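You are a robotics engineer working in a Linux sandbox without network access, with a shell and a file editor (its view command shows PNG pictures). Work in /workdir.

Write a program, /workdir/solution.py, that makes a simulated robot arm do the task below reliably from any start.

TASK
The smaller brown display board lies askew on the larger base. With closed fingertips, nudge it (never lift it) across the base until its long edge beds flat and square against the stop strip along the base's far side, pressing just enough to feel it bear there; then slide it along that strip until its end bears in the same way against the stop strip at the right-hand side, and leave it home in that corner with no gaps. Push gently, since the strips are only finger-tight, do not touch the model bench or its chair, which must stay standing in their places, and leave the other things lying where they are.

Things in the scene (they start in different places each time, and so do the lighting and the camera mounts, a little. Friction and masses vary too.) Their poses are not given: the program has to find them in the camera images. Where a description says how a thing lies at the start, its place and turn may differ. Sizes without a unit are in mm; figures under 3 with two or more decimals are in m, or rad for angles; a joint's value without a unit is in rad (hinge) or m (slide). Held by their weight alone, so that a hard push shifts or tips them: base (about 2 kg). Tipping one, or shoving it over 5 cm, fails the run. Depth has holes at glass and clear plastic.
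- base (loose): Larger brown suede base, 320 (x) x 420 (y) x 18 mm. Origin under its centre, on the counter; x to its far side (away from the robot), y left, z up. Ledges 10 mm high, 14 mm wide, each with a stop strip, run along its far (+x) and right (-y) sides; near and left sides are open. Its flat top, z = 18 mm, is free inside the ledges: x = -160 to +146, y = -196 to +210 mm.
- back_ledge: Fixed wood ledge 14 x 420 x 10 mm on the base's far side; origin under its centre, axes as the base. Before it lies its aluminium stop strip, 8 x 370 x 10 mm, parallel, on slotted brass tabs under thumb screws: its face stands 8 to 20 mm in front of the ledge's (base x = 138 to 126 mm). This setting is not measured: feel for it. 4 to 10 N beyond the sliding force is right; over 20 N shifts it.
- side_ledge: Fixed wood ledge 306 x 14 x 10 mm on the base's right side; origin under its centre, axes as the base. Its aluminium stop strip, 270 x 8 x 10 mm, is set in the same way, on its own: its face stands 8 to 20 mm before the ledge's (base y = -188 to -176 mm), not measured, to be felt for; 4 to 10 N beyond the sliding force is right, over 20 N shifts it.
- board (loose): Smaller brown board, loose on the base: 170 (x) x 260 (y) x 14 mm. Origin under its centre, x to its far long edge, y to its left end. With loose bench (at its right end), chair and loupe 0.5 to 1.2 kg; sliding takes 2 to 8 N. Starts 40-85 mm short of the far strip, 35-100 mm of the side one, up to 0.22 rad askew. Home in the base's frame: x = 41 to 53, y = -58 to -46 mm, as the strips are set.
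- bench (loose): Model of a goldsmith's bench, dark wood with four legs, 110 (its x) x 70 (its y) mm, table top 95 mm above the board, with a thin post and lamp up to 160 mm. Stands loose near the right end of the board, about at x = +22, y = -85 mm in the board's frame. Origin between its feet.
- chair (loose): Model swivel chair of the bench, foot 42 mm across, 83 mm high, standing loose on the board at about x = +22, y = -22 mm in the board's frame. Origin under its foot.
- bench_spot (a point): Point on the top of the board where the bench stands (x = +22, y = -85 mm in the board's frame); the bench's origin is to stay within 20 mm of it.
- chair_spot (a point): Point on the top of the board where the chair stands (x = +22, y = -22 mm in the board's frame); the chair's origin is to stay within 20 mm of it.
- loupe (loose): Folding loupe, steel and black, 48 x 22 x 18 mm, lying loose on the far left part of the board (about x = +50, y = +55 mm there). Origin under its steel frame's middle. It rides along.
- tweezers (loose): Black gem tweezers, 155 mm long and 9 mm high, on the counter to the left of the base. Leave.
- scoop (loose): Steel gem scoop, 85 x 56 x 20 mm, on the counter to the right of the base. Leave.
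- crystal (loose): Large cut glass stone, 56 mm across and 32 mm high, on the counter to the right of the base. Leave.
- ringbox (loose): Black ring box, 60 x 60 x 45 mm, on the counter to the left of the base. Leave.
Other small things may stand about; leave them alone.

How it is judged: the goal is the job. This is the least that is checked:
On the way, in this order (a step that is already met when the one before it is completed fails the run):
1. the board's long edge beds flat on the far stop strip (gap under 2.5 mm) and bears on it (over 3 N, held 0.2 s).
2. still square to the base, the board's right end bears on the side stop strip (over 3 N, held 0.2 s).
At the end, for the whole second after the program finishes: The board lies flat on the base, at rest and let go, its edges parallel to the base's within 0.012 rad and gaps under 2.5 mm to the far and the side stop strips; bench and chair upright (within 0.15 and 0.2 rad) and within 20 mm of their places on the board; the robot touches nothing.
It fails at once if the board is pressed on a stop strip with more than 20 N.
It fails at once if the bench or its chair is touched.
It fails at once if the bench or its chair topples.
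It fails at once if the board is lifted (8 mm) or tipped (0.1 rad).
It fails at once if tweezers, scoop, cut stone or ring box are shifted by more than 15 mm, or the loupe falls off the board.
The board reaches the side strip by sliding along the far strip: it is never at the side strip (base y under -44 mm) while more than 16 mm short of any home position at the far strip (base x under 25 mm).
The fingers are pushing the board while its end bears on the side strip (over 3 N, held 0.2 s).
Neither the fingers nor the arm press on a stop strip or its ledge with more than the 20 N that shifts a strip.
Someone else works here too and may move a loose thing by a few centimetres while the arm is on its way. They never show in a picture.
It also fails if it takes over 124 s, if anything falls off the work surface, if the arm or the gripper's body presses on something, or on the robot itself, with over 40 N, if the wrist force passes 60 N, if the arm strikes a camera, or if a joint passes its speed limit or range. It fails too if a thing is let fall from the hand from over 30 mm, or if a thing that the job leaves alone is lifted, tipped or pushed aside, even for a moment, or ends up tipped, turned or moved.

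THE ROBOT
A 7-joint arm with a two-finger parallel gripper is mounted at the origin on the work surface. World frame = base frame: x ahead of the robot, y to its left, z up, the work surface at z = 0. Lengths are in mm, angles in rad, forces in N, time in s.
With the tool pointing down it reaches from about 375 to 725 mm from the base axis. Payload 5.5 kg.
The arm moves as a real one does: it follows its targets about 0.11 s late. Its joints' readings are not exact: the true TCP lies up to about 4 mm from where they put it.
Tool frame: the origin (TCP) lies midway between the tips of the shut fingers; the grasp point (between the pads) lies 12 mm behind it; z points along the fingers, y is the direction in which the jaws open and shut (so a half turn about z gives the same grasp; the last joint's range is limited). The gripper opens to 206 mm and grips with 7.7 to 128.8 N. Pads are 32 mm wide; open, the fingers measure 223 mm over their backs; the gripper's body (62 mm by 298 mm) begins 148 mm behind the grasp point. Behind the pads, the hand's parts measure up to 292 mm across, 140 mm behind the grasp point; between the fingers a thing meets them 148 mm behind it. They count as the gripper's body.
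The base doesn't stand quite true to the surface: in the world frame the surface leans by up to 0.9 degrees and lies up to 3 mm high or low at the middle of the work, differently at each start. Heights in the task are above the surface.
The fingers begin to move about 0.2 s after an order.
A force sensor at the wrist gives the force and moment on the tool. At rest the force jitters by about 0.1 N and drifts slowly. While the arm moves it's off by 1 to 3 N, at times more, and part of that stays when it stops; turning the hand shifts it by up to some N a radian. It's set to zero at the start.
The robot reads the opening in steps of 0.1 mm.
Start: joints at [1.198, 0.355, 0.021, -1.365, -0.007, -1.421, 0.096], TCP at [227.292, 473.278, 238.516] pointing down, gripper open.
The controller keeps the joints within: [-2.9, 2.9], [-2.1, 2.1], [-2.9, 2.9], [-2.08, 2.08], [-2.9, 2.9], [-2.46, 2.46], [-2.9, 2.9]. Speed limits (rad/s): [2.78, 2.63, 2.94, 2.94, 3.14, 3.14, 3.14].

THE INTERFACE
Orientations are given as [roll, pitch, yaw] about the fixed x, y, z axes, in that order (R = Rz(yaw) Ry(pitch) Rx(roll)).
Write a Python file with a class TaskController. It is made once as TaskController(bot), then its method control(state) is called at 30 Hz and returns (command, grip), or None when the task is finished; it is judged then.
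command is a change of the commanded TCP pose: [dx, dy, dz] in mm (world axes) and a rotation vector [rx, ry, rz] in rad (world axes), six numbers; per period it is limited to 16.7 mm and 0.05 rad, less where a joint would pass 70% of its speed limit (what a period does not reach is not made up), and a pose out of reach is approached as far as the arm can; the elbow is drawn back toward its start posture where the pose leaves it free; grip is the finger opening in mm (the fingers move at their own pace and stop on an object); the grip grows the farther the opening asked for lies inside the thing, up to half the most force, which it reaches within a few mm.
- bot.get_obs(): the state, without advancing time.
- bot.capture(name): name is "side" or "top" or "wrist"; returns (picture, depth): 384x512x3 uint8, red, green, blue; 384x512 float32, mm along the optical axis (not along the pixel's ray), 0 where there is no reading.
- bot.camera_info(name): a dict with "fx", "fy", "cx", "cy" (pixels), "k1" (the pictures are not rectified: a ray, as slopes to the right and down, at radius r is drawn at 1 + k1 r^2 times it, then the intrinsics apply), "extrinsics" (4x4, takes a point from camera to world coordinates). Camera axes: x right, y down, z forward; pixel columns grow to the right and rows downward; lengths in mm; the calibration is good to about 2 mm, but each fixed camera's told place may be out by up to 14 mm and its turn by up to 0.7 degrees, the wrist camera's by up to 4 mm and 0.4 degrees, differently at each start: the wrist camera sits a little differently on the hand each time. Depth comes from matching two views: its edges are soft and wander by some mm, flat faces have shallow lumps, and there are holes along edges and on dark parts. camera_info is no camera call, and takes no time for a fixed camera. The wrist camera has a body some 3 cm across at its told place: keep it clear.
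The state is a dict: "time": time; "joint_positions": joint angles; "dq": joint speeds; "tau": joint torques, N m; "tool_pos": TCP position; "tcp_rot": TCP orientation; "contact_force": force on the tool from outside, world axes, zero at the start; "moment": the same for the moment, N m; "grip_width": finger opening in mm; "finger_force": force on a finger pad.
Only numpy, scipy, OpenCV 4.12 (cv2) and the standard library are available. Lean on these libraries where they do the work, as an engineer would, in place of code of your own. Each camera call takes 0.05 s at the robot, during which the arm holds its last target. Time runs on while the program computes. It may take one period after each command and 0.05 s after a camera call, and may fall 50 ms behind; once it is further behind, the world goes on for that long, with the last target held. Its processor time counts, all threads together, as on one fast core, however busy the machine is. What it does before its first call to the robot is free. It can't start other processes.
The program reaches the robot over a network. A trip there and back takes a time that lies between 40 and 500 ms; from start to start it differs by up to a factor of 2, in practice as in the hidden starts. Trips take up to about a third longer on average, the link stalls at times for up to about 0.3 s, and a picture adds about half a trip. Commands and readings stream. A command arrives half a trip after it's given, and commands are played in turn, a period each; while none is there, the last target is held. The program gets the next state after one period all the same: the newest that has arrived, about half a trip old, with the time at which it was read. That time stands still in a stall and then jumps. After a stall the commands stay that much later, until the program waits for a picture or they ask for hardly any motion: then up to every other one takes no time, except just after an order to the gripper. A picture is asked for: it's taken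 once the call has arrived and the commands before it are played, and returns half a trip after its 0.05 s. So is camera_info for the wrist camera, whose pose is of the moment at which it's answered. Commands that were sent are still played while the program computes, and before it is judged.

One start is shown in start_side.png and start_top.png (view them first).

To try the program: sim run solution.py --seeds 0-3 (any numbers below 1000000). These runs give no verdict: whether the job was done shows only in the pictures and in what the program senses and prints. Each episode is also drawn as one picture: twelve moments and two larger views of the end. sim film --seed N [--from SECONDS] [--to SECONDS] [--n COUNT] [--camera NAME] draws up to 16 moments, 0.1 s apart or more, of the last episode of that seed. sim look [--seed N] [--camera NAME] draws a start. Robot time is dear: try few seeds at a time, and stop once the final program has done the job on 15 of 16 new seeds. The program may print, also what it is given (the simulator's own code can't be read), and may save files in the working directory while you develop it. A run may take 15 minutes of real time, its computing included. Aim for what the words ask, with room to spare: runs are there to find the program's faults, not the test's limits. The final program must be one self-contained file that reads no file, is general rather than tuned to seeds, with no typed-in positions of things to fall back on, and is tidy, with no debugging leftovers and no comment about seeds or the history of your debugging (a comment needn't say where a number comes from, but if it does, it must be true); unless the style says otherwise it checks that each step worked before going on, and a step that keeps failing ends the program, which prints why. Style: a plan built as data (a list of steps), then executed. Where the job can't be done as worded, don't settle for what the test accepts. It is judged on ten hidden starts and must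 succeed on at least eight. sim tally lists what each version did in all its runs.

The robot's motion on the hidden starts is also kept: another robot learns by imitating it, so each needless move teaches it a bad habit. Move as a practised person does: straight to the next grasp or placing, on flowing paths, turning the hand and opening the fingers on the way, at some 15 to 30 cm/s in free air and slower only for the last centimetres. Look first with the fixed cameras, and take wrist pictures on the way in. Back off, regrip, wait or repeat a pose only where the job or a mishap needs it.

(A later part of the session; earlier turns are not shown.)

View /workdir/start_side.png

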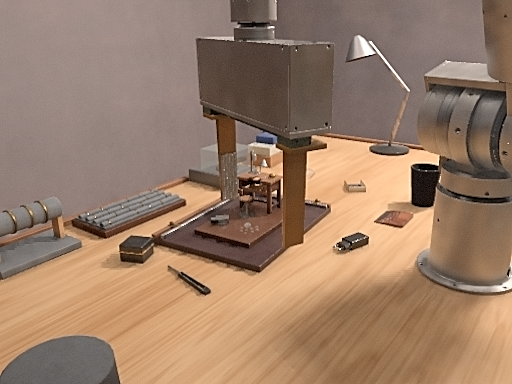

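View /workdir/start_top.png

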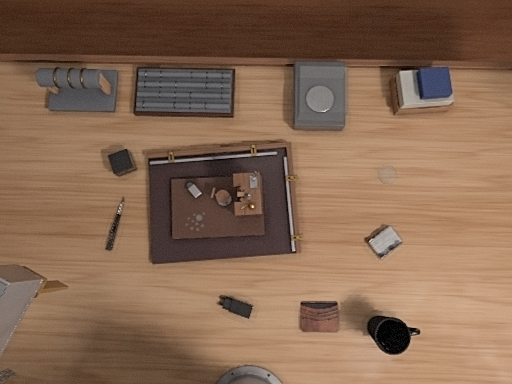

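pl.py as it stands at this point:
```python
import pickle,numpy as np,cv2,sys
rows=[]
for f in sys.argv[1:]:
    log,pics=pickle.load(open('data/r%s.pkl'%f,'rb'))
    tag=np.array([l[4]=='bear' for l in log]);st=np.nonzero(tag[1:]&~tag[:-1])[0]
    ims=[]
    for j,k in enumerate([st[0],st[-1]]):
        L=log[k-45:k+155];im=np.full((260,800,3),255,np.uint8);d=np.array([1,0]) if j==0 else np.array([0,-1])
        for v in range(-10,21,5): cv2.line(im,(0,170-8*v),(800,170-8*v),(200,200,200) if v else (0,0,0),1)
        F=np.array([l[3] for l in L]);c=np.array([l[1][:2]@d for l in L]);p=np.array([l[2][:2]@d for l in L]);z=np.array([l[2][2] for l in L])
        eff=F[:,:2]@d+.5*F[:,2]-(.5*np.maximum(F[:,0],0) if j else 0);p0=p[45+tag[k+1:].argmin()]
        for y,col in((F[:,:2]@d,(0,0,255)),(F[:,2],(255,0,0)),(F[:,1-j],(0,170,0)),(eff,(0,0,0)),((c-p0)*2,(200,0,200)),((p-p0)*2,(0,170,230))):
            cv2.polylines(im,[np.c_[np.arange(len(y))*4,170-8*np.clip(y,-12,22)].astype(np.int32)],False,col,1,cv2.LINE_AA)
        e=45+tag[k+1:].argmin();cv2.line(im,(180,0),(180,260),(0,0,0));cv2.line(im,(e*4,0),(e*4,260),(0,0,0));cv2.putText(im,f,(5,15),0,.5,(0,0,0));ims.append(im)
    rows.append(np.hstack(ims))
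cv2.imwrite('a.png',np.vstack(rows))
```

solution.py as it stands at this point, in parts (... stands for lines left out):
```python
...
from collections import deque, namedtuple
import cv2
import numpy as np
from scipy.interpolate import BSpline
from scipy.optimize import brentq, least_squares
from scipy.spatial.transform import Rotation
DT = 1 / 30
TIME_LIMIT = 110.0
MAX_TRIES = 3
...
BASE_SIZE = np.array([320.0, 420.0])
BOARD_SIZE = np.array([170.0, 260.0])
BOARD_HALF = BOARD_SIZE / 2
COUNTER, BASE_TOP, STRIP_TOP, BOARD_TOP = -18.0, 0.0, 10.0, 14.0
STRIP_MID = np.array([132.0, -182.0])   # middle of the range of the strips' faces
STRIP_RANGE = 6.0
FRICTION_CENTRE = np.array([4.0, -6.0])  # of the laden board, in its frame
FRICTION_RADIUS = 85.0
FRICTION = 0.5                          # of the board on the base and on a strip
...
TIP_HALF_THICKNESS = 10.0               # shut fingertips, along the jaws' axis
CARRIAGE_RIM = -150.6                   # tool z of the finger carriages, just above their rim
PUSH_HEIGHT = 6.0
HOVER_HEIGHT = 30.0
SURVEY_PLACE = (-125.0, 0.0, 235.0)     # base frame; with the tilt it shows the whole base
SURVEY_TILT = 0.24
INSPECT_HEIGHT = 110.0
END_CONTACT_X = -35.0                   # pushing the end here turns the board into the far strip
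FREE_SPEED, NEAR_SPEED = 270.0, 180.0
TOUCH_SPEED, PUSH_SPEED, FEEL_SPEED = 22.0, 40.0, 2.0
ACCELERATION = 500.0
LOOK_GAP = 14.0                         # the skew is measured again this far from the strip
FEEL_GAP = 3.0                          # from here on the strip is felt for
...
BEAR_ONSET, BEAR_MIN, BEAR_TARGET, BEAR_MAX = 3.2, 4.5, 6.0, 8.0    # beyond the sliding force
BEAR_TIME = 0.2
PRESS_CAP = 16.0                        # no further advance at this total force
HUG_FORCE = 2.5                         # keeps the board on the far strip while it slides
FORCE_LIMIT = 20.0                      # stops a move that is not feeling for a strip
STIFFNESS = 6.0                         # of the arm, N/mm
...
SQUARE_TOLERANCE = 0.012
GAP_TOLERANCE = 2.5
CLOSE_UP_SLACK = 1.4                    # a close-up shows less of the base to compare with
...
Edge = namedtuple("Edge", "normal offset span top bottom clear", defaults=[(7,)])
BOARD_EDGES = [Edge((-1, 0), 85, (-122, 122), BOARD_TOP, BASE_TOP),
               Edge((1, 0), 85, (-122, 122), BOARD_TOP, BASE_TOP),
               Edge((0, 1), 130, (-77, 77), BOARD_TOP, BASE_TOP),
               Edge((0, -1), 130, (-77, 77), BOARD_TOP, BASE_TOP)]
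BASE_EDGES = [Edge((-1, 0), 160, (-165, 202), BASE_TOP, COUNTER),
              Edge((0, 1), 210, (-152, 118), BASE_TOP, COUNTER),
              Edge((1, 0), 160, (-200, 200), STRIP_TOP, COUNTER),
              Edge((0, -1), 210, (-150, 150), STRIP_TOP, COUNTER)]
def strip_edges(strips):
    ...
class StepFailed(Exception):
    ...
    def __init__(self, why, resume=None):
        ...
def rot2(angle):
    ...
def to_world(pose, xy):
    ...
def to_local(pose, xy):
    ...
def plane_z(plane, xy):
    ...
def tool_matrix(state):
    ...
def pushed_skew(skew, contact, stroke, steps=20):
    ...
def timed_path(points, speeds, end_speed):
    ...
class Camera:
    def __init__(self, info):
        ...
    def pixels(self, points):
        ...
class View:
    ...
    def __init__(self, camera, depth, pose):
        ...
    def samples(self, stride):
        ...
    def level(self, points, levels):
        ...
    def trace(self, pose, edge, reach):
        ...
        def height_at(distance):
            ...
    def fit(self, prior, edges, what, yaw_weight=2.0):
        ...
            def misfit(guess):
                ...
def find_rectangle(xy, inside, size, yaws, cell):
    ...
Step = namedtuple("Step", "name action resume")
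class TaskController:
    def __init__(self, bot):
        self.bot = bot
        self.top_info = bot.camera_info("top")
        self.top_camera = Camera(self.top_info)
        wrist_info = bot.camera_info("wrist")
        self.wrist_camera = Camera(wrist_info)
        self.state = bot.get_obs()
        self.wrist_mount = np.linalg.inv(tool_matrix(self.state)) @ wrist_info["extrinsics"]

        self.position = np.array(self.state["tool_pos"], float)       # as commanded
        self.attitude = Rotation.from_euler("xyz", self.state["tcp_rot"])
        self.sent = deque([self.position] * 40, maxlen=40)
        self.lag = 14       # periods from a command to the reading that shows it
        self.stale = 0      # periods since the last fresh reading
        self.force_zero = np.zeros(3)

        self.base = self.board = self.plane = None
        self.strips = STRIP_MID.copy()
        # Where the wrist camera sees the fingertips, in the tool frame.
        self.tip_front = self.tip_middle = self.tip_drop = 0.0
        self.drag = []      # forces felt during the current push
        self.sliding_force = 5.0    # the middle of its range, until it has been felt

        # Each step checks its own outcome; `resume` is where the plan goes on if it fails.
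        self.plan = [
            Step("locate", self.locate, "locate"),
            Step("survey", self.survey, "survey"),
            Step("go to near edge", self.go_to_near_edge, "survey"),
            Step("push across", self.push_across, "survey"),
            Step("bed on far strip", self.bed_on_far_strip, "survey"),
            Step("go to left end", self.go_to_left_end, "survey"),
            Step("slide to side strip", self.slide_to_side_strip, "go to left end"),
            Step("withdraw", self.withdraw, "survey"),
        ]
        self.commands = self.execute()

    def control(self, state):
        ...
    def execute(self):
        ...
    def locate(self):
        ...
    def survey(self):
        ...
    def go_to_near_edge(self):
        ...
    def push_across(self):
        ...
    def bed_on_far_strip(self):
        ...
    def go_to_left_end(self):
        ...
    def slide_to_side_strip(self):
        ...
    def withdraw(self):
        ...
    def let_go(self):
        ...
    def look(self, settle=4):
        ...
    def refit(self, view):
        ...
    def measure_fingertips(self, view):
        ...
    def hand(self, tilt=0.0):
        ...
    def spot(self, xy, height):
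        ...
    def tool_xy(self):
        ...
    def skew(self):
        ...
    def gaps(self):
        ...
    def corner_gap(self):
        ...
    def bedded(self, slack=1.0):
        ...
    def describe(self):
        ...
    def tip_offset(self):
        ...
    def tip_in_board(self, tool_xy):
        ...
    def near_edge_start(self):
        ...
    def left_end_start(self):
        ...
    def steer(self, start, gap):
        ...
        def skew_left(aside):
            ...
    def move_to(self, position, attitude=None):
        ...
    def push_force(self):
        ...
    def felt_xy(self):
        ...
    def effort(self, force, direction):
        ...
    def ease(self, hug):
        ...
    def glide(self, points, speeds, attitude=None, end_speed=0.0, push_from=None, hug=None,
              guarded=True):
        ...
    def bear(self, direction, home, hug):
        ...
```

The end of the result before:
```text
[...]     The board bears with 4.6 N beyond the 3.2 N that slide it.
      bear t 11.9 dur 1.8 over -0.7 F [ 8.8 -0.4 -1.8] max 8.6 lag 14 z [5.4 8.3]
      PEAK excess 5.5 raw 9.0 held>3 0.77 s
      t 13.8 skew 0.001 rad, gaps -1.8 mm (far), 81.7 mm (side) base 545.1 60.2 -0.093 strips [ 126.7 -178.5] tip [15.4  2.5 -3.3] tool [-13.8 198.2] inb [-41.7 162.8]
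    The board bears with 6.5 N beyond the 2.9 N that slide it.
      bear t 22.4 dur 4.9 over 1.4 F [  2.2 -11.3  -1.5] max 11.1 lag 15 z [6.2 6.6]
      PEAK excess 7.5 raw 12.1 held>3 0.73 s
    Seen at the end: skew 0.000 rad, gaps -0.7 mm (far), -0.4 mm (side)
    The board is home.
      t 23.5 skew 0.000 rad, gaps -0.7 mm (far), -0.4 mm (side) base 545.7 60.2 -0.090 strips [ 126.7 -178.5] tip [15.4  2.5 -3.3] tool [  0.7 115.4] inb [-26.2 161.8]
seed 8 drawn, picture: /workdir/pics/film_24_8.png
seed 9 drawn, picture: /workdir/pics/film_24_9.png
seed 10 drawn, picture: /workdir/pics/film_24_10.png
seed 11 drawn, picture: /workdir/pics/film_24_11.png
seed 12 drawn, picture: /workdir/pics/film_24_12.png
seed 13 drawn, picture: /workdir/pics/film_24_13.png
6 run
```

```bash
cd /workdir; python3 - <<'E'
import pickle,numpy as np
np.set_printoptions(suppress=True)
log,pics=pickle.load(open('/workdir/data/r146.pkl','rb'))
for l in log[::5]:
    if 2<l[0]<9: print('%.2f'%l[0],l[1].round(1),l[2].round(1),l[3].round(1),round(l[5],3))
for p in pics: print(p[3]['tool_pos'].round(1),p[3]['joint_positions'].round(2))
E
python3 pl.py 146 1017 10209 11338
```

View /workdir/pics/film_24_11.png

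View /workdir/a.png

```text
2.12 [-180.   111.6  233.3] [-222.8  193.2  232. ] [ 0.2 -0.1  0.8] -1.868
2.28 [-160.2   71.4  233.9] [-200.8  152.4  233. ] [-1.   1.2 -0.7] -1.903
2.46 [-142.6   35.6  234.4] [-178.7  109.4  233.8] [-0.8  0.8 -0.5] -1.927
2.62 [-131.    12.1  234.8] [-158.9   69.   234.4] [ 1.8  0.8 -0.6] -1.937
2.79 [-125.7    1.5  235. ] [-142.5   32.7  234.3] [-2.7  2.  -1.4] -1.938
3.28 [-133.6   -1.1  237.4] [-133.2   -1.   239. ] [ 0.6 -0.1  0.2] -1.925
3.45 [-134.6    1.2  225.6] [-133.2   -1.   239. ] [ 0.7 -0.2 -0. ] -1.925
3.62 [-136.7    5.9  200.8] [-131.8   -0.4  238.4] [ 0.2  0.4 -0.9] -1.925
3.79 [-139.2   11.4  171.9] [-131.3    4.6  227.8] [-0.1 -0.5 -0.9] -1.93
3.96 [-141.6   16.9  143. ] [-135.1    8.1  201. ] [ 0.1 -1.3 -0.2] -1.947
4.12 [-144.1   22.4  114.2] [-137.9   12.4  171.2] [1.5 1.1 1.6] -1.962
4.29 [-146.5   27.9   85.3] [-139.9   14.4  142.4] [ 1.  -0.2  1.8] -1.975
4.46 [-148.9   33.4   56.6] [-142.2   19.6  113.6] [ 0.9 -0.8 -0.5] -1.986
4.60 [-150.6   37.2   36.9] [-144.2   24.3   89. ] [ 1.5 -0.9 -0.5] -1.994
4.79 [-151.1   38.4   30.3] [-146.9   30.2   56.3] [ 0.8 -1.2  0.5] -2.0
4.96 [-150.3   37.1   27.6] [-150.1   36.    33.9] [0. 0. 0.] -2.001
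5.45 [-148.7   37.5   22.9] [-150.4   36.6   27.9] [-0.1 -0.1 -0. ] -2.003
5.62 [-144.2   38.6   12.2] [-150.3   37.3   27.7] [ 0.3  0.4 -0. ] -2.003
5.80 [-139.1   39.1    6.3] [-146.7   40.4   25. ] [ 0.1  0.7 -0.9] -2.005
5.97 [-133.8   39.1    6.3] [-143.5   40.2   13. ] [-0.1  0.   0.9] -2.005
6.12 [-130.2   38.8    6.3] [-143.6   37.4    4.7] [1.2 0.6 0.8] -2.004
6.30 [-126.7   38.     6.3] [-132.    38.9    6.3] [-0.6  0.2  0.4] -1.986
6.46 [-121.    36.5    6.3] [-128.6   39.7    7. ] [ 2.7 -1.4 -0.9] -1.977
6.63 [-114.6   34.8    6.3] [-127.6   38.6    6.4] [ 8.7 -2.6 -5.8] -1.97
6.78 [-108.3   33.1    6.3] [-123.2   37.2    6.3] [ 8.1 -0.9 -5. ] -1.959
6.97 [-101.9   31.3    6.3] [-115.5   35.5    6.4] [ 6.6 -0.6 -5.2] -1.941
7.13 [-95.5  29.5   6.3] [-109.4   34.     6.3] [ 8.5 -1.  -5.9] -1.927
7.29 [-89.2  27.8   6.3] [-103.4   32.7    6.3] [ 8.2 -0.2 -6.1] -1.912
7.47 [-82.8  26.    6.3] [-97.   31.7   6.1] [ 8.8 -0.3 -6. ] -1.897
7.62 [-76.5  24.2   6.3] [-90.9  30.1   6.1] [ 9.1 -0.7 -6.7] -1.883
7.80 [-70.1  22.4   6.3] [-84.2  28.3   6.1] [ 8.5 -1.  -7.1] -1.868
7.97 [-63.8  20.6   6.3] [-77.9  26.5   6.1] [ 8.9 -1.7 -7. ] -1.854
8.12 [-60.4  19.7   6.3] [-72.1  24.9   6.2] [ 8.1 -0.6 -5.9] -1.842
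8.30 [-60.3  19.7   6.3] [-61.3  21.9   6.1] [ 9.2  1.1 -5.9] -1.827
8.79 [-59.1  19.7   6.3] [-61.3  21.9   5.3] [ 9.6  0.5 -6.6] -1.822
8.97 [-56.3  19.7   6.3] [-61.2  21.8   5.2] [ 9.1 -0.6 -6.1] -1.822
[376.9 -13.4 248.5] [ 0.92 -0.14 -0.56 -1.93 -0.21 -1.13  0.58]
[366.3  27.5  39.6] [ 0.58  0.41 -0.47 -2.    0.26 -0.78  0.14]
[451.3  -2.1  17. ] [ 0.33  0.55 -0.33 -1.82  0.24 -0.81  0.06]
[536.2 166.5  46.5] [ 0.42  0.6  -0.06 -1.55  0.04 -0.99  0.53]
[532.9  73.1 122.6] [ 0.24  0.47 -0.03 -1.53  0.01 -1.14  0.39]
```

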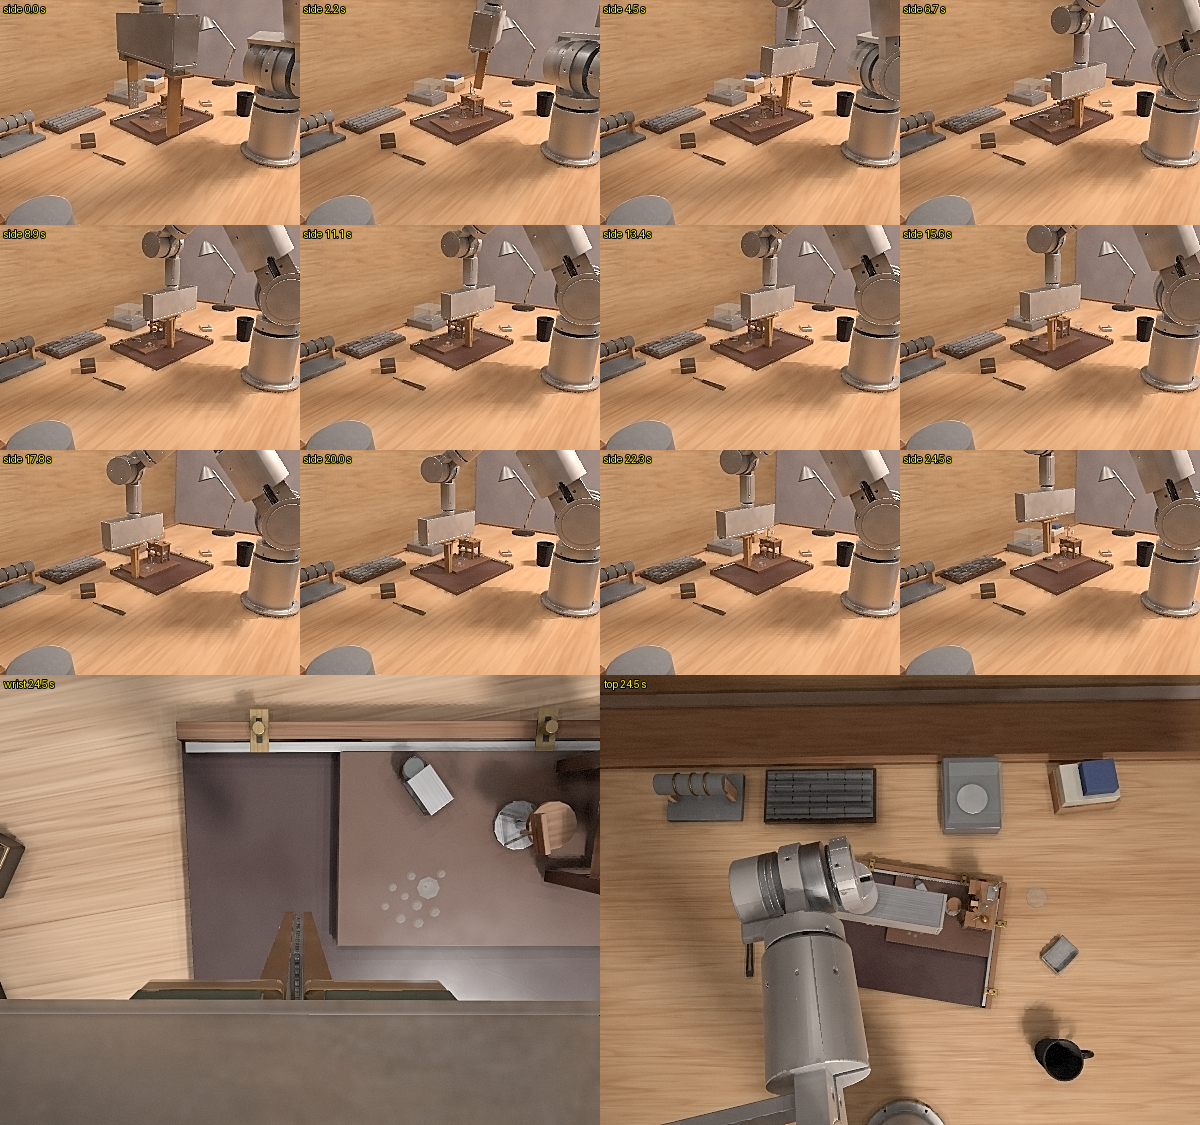

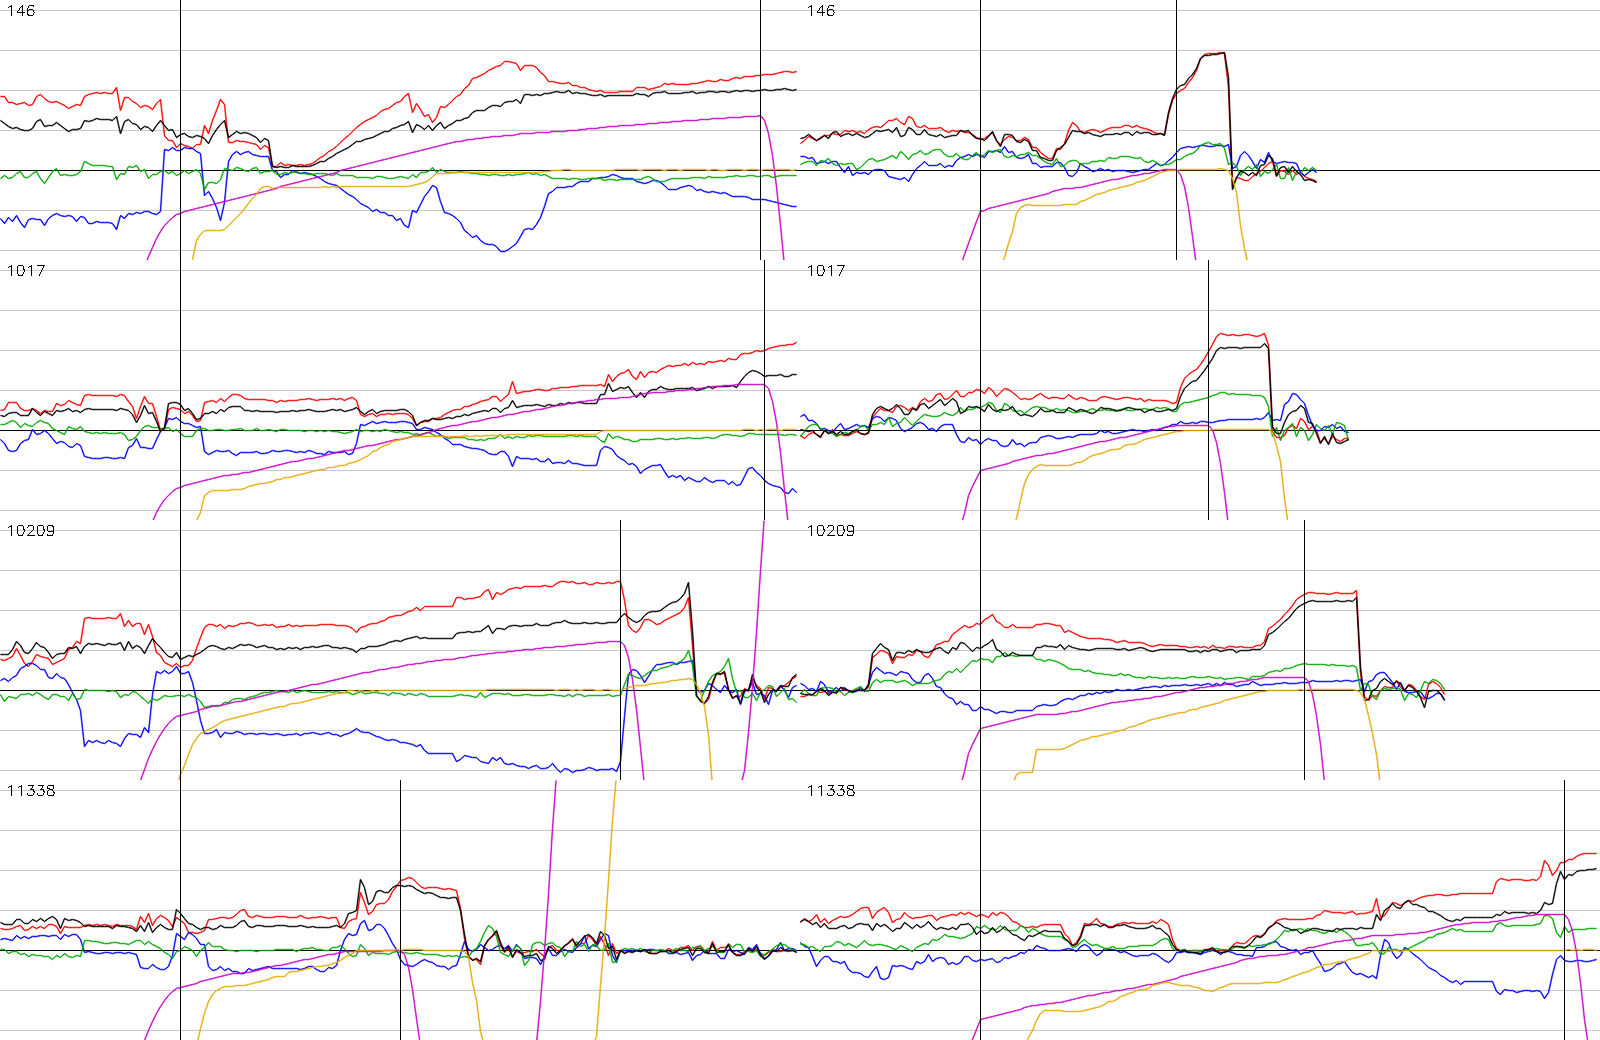

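```bash
cd /workdir; cat > fault.py <<'E'

_T2=TaskController
class TaskController(_T2):
    MODE='X'
    once=True
    def locate(s):
        yield from super().locate(); print('  top:',s.describe())
        if s.MODE=='a': s.base=s.base+[30,-25,.08]; s.board=s.board+[-20,30,-.15]
    def survey(s):
        yield from super().survey()
        if s.once and s.MODE=='b': s.board=s.board+[35,25,.15]; s.once=False
        if s.once and s.MODE=='c': s.board=s.board+[30,-30,.05]; s.base=s.base+[30,-30,.05]; s.once=False
    def steer(s,start,gap):
        g=super().steer(start,gap)
        if s.MODE=='e' and s.once: s.once=False; g[1]=start[1]-6*np.sign(s.skew()); g[0]-=3
        return g
    def withdraw(s):
        yield from super().withdraw()
        if s.MODE=='a' and s.once: s.once=False; raise StepFailed('injected',resume='go to left end')
E
i=14; for m in a b c e; do [ $m = e ] && i=13; cat solution.py dbg_tail.py fault.py | sed "s/MODE='X'/MODE='$m'/" > f_$m.py; sim run f_$m.py --seeds $i | cut -c1-175; i=$((i+1)); done
```

```text
seed 14: ran (31.87 s, 0.05 s of it while the program computed)
  peaks (forces smoothed over 0.04 s; joint_speed as a share of its limit): {'wrist_N': 15.93, 'joint_speed': 0.24}
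  printed:
      top: skew 0.175 rad, gaps 61.5 mm (far), 86.4 mm (side)
    id 214 [ 6.098e+02 -4.483e+01  1.200e-01]
      t 3.3 skew 0.152 rad, gaps 59.1 mm (far), 78.5 mm (side) base 579.0 -21.7 0.060 strips [ 134.1 -181.9] tip [13.7  1.1 -1.9] tool [-95.5 -32.4] inb [-79.  -40.7]
      t 5.4 skew 0.154 rad, gaps 59.8 mm (far), 79.6 mm (side) base 576.3 -29.8 0.046 strips [ 134.1 -181.9] tip [13.7  1.1 -1.9] tool [-128.6   25.2] inb [-102.4   20.4]
      t 8.2 skew 0.012 rad, gaps 13.2 mm (far), 86.9 mm (side) base 576.3 -29.8 0.046 strips [ 134.1 -181.9] tip [13.7  1.1 -1.9] tool [-63.5  41. ] inb [-85.6   8.3]
    The board bears with 6.5 N beyond the 2.7 N that slide it.
      bear t 11.3 dur 1.9 over -0.6 F [ 7.8 -0.1  2.9] max 7.1 lag 11 z [5.1 8. ]
      PEAK excess 10.8 raw 12.0 held>3 0.63 s
      t 12.9 skew 0.008 rad, gaps -1.1 mm (far), 86.8 mm (side) base 574.1 -30.6 0.046 strips [ 134.1 -181.9] tip [13.7  1.1 -1.9] tool [ -6.4 200.7] inb [-41.7 166.5]
    The board bears with 4.5 N beyond the 3.1 N that slide it.
      bear t 20.6 dur 4.0 over -0.4 F [  2.5 -12.2  -6.7] max 12.2 lag 11 z [6.2 6.7]
      PEAK excess 5.0 raw 12.7 held>3 1.30 s
    Seen at the end: skew 0.002 rad, gaps -0.3 mm (far), 0.6 mm (side)
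    'withdraw' failed: injected
      t 21.8 skew 0.002 rad, gaps -0.3 mm (far), 0.6 mm (side) base 575.4 -28.7 0.051 strips [ 134.1 -181.9] tip [13.7  1.1 -1.9] tool [  5.6 109.4] inb [-29.9 159.9]
      t 23.1 skew 0.000 rad, gaps -0.4 mm (far), 0.7 mm (side) base 575.8 -29.7 0.049 strips [ 134.1 -181.9] tip [13.7  1.1 -1.9] tool [ -9.  114.6] inb [-44.9 164.8]
    The board bears with 5.0 N beyond the 3.1 N that slide it.
      bear t 28.9 dur 4.2 over 0.8 F [  2.7 -12.7  -6.6] max 12.9 lag 11 z [ 5.5 35.4]
      PEAK excess 5.0 raw 13.6 held>3 1.13 s
    Seen at the end: skew -0.001 rad, gaps -0.2 mm (far), 0.9 mm (side)
    The board is home.
      q4 -1.85
      t 30.1 skew -0.001 rad, gaps -0.2 mm (far), 0.9 mm (side) base 575.4 -28.9 0.052 strips [ 134.1 -181.9] tip [13.7  1.1 -1.9] tool [  7.9 109.9] inb [-27.9 159.4]
seed 14 drawn, picture: /workdir/pics/film_25_14.png
1 run
seed 15: ran (23.58 s)
  peaks (forces smoothed over 0.04 s; joint_speed as a share of its limit): {'wrist_N': 11.15, 'joint_speed': 0.19}
  printed:
      top: skew -0.075 rad, gaps 61.1 mm (far), 51.6 mm (side)
    id 10637 [ 5.4075e+02  6.8530e+01 -1.6000e-01]
      t 2.7 skew 0.083 rad, gaps 32.5 mm (far), 80.2 mm (side) base 536.2 61.6 -0.176 strips [ 133.5 -182.1] tip [14.9 -3.3 -3.3] tool [-121.8    5.6] inb [-123.4   -0.9]
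      t 4.8 skew -0.071 rad, gaps 63.1 mm (far), 48.8 mm (side) base 538.1 64.8 -0.169 strips [ 133.5 -182.1] tip [14.9 -3.3 -3.3] tool [-129.2   11. ] inb [-100.1    2.5]
      t 7.6 skew 0.000 rad, gaps 12.9 mm (far), 46.0 mm (side) base 538.1 64.8 -0.169 strips [ 133.5 -182.1] tip [14.9 -3.3 -3.3] tool [-65.3 -16.3] inb [-86.   -6.9]
    The board bears with 4.7 N beyond the 2.0 N that slide it.
      bear t 12.3 dur 3.2 over -0.1 F [ 9.5  0.8 -5.6] max 9.2 lag 11 z [4.5 8.4]
      PEAK excess 4.8 raw 9.6 held>3 0.90 s
      t 14.0 skew -0.002 rad, gaps -0.5 mm (far), 47.5 mm (side) base 537.0 64.4 -0.169 strips [ 133.5 -182.1] tip [14.9 -3.3 -3.3] tool [ -8.2 155.1] inb [-42.6 162.5]
    The board bears with 4.6 N beyond the 2.5 N that slide it.
      bear t 20.6 dur 3.9 over 1.0 F [ 2.7 -8.3  0.1] max 8.2 lag 11 z [4.3 6.6]
      PEAK excess 4.8 raw 8.5 held>3 1.10 s
    Seen at the end: skew 0.001 rad, gaps -0.6 mm (far), 0.6 mm (side)
    The board is home.
      q4 -1.93
      t 21.8 skew 0.001 rad, gaps -0.6 mm (far), 0.6 mm (side) base 536.5 65.4 -0.169 strips [ 133.5 -182.1] tip [14.9 -3.3 -3.3] tool [  6.7 105.8] inb [-27.3 160.8]
seed 15 drawn, picture: /workdir/pics/film_26_15.png
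1 run
seed 16: ran (28.9 s)
  peaks (forces smoothed over 0.04 s; joint_speed as a share of its limit): {'wrist_N': 17.45, 'joint_speed': 0.19}
  printed:
      top: skew 0.150 rad, gaps 60.5 mm (far), 42.3 mm (side)
    id 8211 [ 5.2004e+02  4.5720e+01 -4.0000e-02]
      t 3.0 skew 0.161 rad, gaps 58.2 mm (far), 44.5 mm (side) base 550.8 21.3 -0.015 strips [ 130.2 -183.3] tip [12.8  0.  -3.3] tool [-156.1   26.9] inb [-121.7   64. ]
      t 5.3 skew 0.157 rad, gaps 57.9 mm (far), 43.3 mm (side) base 522.5 55.7 -0.061 strips [ 130.2 -183.3] tip [12.8  0.  -3.3] tool [-102.6  -55.6] inb [-82.2 -25.1]
      t 6.6 skew 0.155 rad, gaps 57.8 mm (far), 43.6 mm (side) base 522.0 52.7 -0.064 strips [ 130.2 -183.3] tip [12.8  0.  -3.3] tool [-132.8  -16.1] inb [-106.    18.2]
      t 9.6 skew 0.028 rad, gaps 14.9 mm (far), 56.2 mm (side) base 522.0 52.7 -0.064 strips [ 130.2 -183.3] tip [12.8  0.  -3.3] tool [-66.5   2.9] inb [-83.9   8. ]
    The board bears with 4.8 N beyond the 5.6 N that slide it.
      bear t 15.0 dur 4.1 over -0.5 F [13.  -0.4 -5.4] max 14.7 lag 15 z [4.3 6.5]
      PEAK excess 6.1 raw 14.7 held>3 1.13 s
      t 16.6 skew -0.005 rad, gaps -0.4 mm (far), 55.5 mm (side) base 520.3 53.2 -0.058 strips [ 130.2 -183.3] tip [12.8  0.  -3.3] tool [ -9.8 166.5] inb [-43.5 162.9]
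    The board bears with 4.5 N beyond the 6.4 N that slide it.
      bear t 25.7 dur 6.0 over 0.4 F [  3.4 -13.5  -1.9] max 13.4 lag 15 z [4.9 6.3]
      PEAK excess 5.0 raw 13.8 held>3 1.40 s
    Seen at the end: skew 0.002 rad, gaps -0.7 mm (far), 0.5 mm (side)
    The board is home.
      q4 -1.95
      t 26.8 skew 0.002 rad, gaps -0.7 mm (far), 0.5 mm (side) base 520.3 54.2 -0.060 strips [ 130.2 -183.3] tip [12.8  0.  -3.3] tool [  1.2 106.6] inb [-31.6 159.9]
seed 16 drawn, picture: /workdir/pics/film_27_16.png
1 run
seed 13: ran (40.15 s, 0.05 s of it while the program computed)
  peaks (forces smoothed over 0.04 s; joint_speed as a share of its limit): {'wrist_N': 13.27, 'joint_speed': 0.2}
  printed:
      top: skew -0.225 rad, gaps 75.7 mm (far), 94.1 mm (side)
    id 11338 [ 5.6216e+02  7.4030e+01 -8.0000e-02]
      t 2.9 skew -0.217 rad, gaps 72.8 mm (far), 89.7 mm (side) base 548.3 59.4 -0.095 strips [ 126.7 -178.5] tip [15.4  2.5 -3.3] tool [-112.7   14.1] inb [-56.5 -50.9]
      t 5.2 skew -0.220 rad, gaps 73.2 mm (far), 90.8 mm (side) base 547.3 58.6 -0.093 strips [ 126.7 -178.5] tip [15.4  2.5 -3.3] tool [-157.3   40. ] inb [-105.   -36.6]
      t 8.4 skew -0.115 rad, gaps 14.3 mm (far), 99.7 mm (side) base 547.3 58.6 -0.093 strips [ 126.7 -178.5] tip [15.4  2.5 -3.3] tool [-75.6  45.7] inb [-85.2 -25.9]
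    The board bears with 4.6 N beyond the 3.1 N that slide it.
      bear t 26.8 dur 17.7 over -0.8 F [11.1  0.1 -6.9] max 11.1 lag 14 z [3.9 7.2]
      PEAK excess 4.9 raw 11.4 held>3 1.77 s
      t 28.5 skew 0.002 rad, gaps -1.7 mm (far), 98.8 mm (side) base 545.4 60.8 -0.092 strips [ 126.7 -178.5] tip [15.4  2.5 -3.3] tool [-13.8 215.5] inb [-41.5 163.3]
    The board bears with 5.9 N beyond the 3.5 N that slide it.
      bear t 37.0 dur 4.2 over 1.9 F [ 1.7 -9.4  1.6] max 8.7 lag 16 z [6.1 6.4]
      PEAK excess 7.1 raw 11.2 held>3 0.73 s
    Seen at the end: skew 0.000 rad, gaps -0.9 mm (far), -0.2 mm (side)
    The board is home.
      q4 -1.94
      t 38.1 skew 0.000 rad, gaps -0.9 mm (far), -0.2 mm (side) base 546.2 60.5 -0.089 strips [ 126.7 -178.5] tip [15.4  2.5 -3.3] tool [-1.000e-01  1.165e+02] inb [-27.3 162.
seed 13 drawn, picture: /workdir/pics/film_28_13.png
1 run
```

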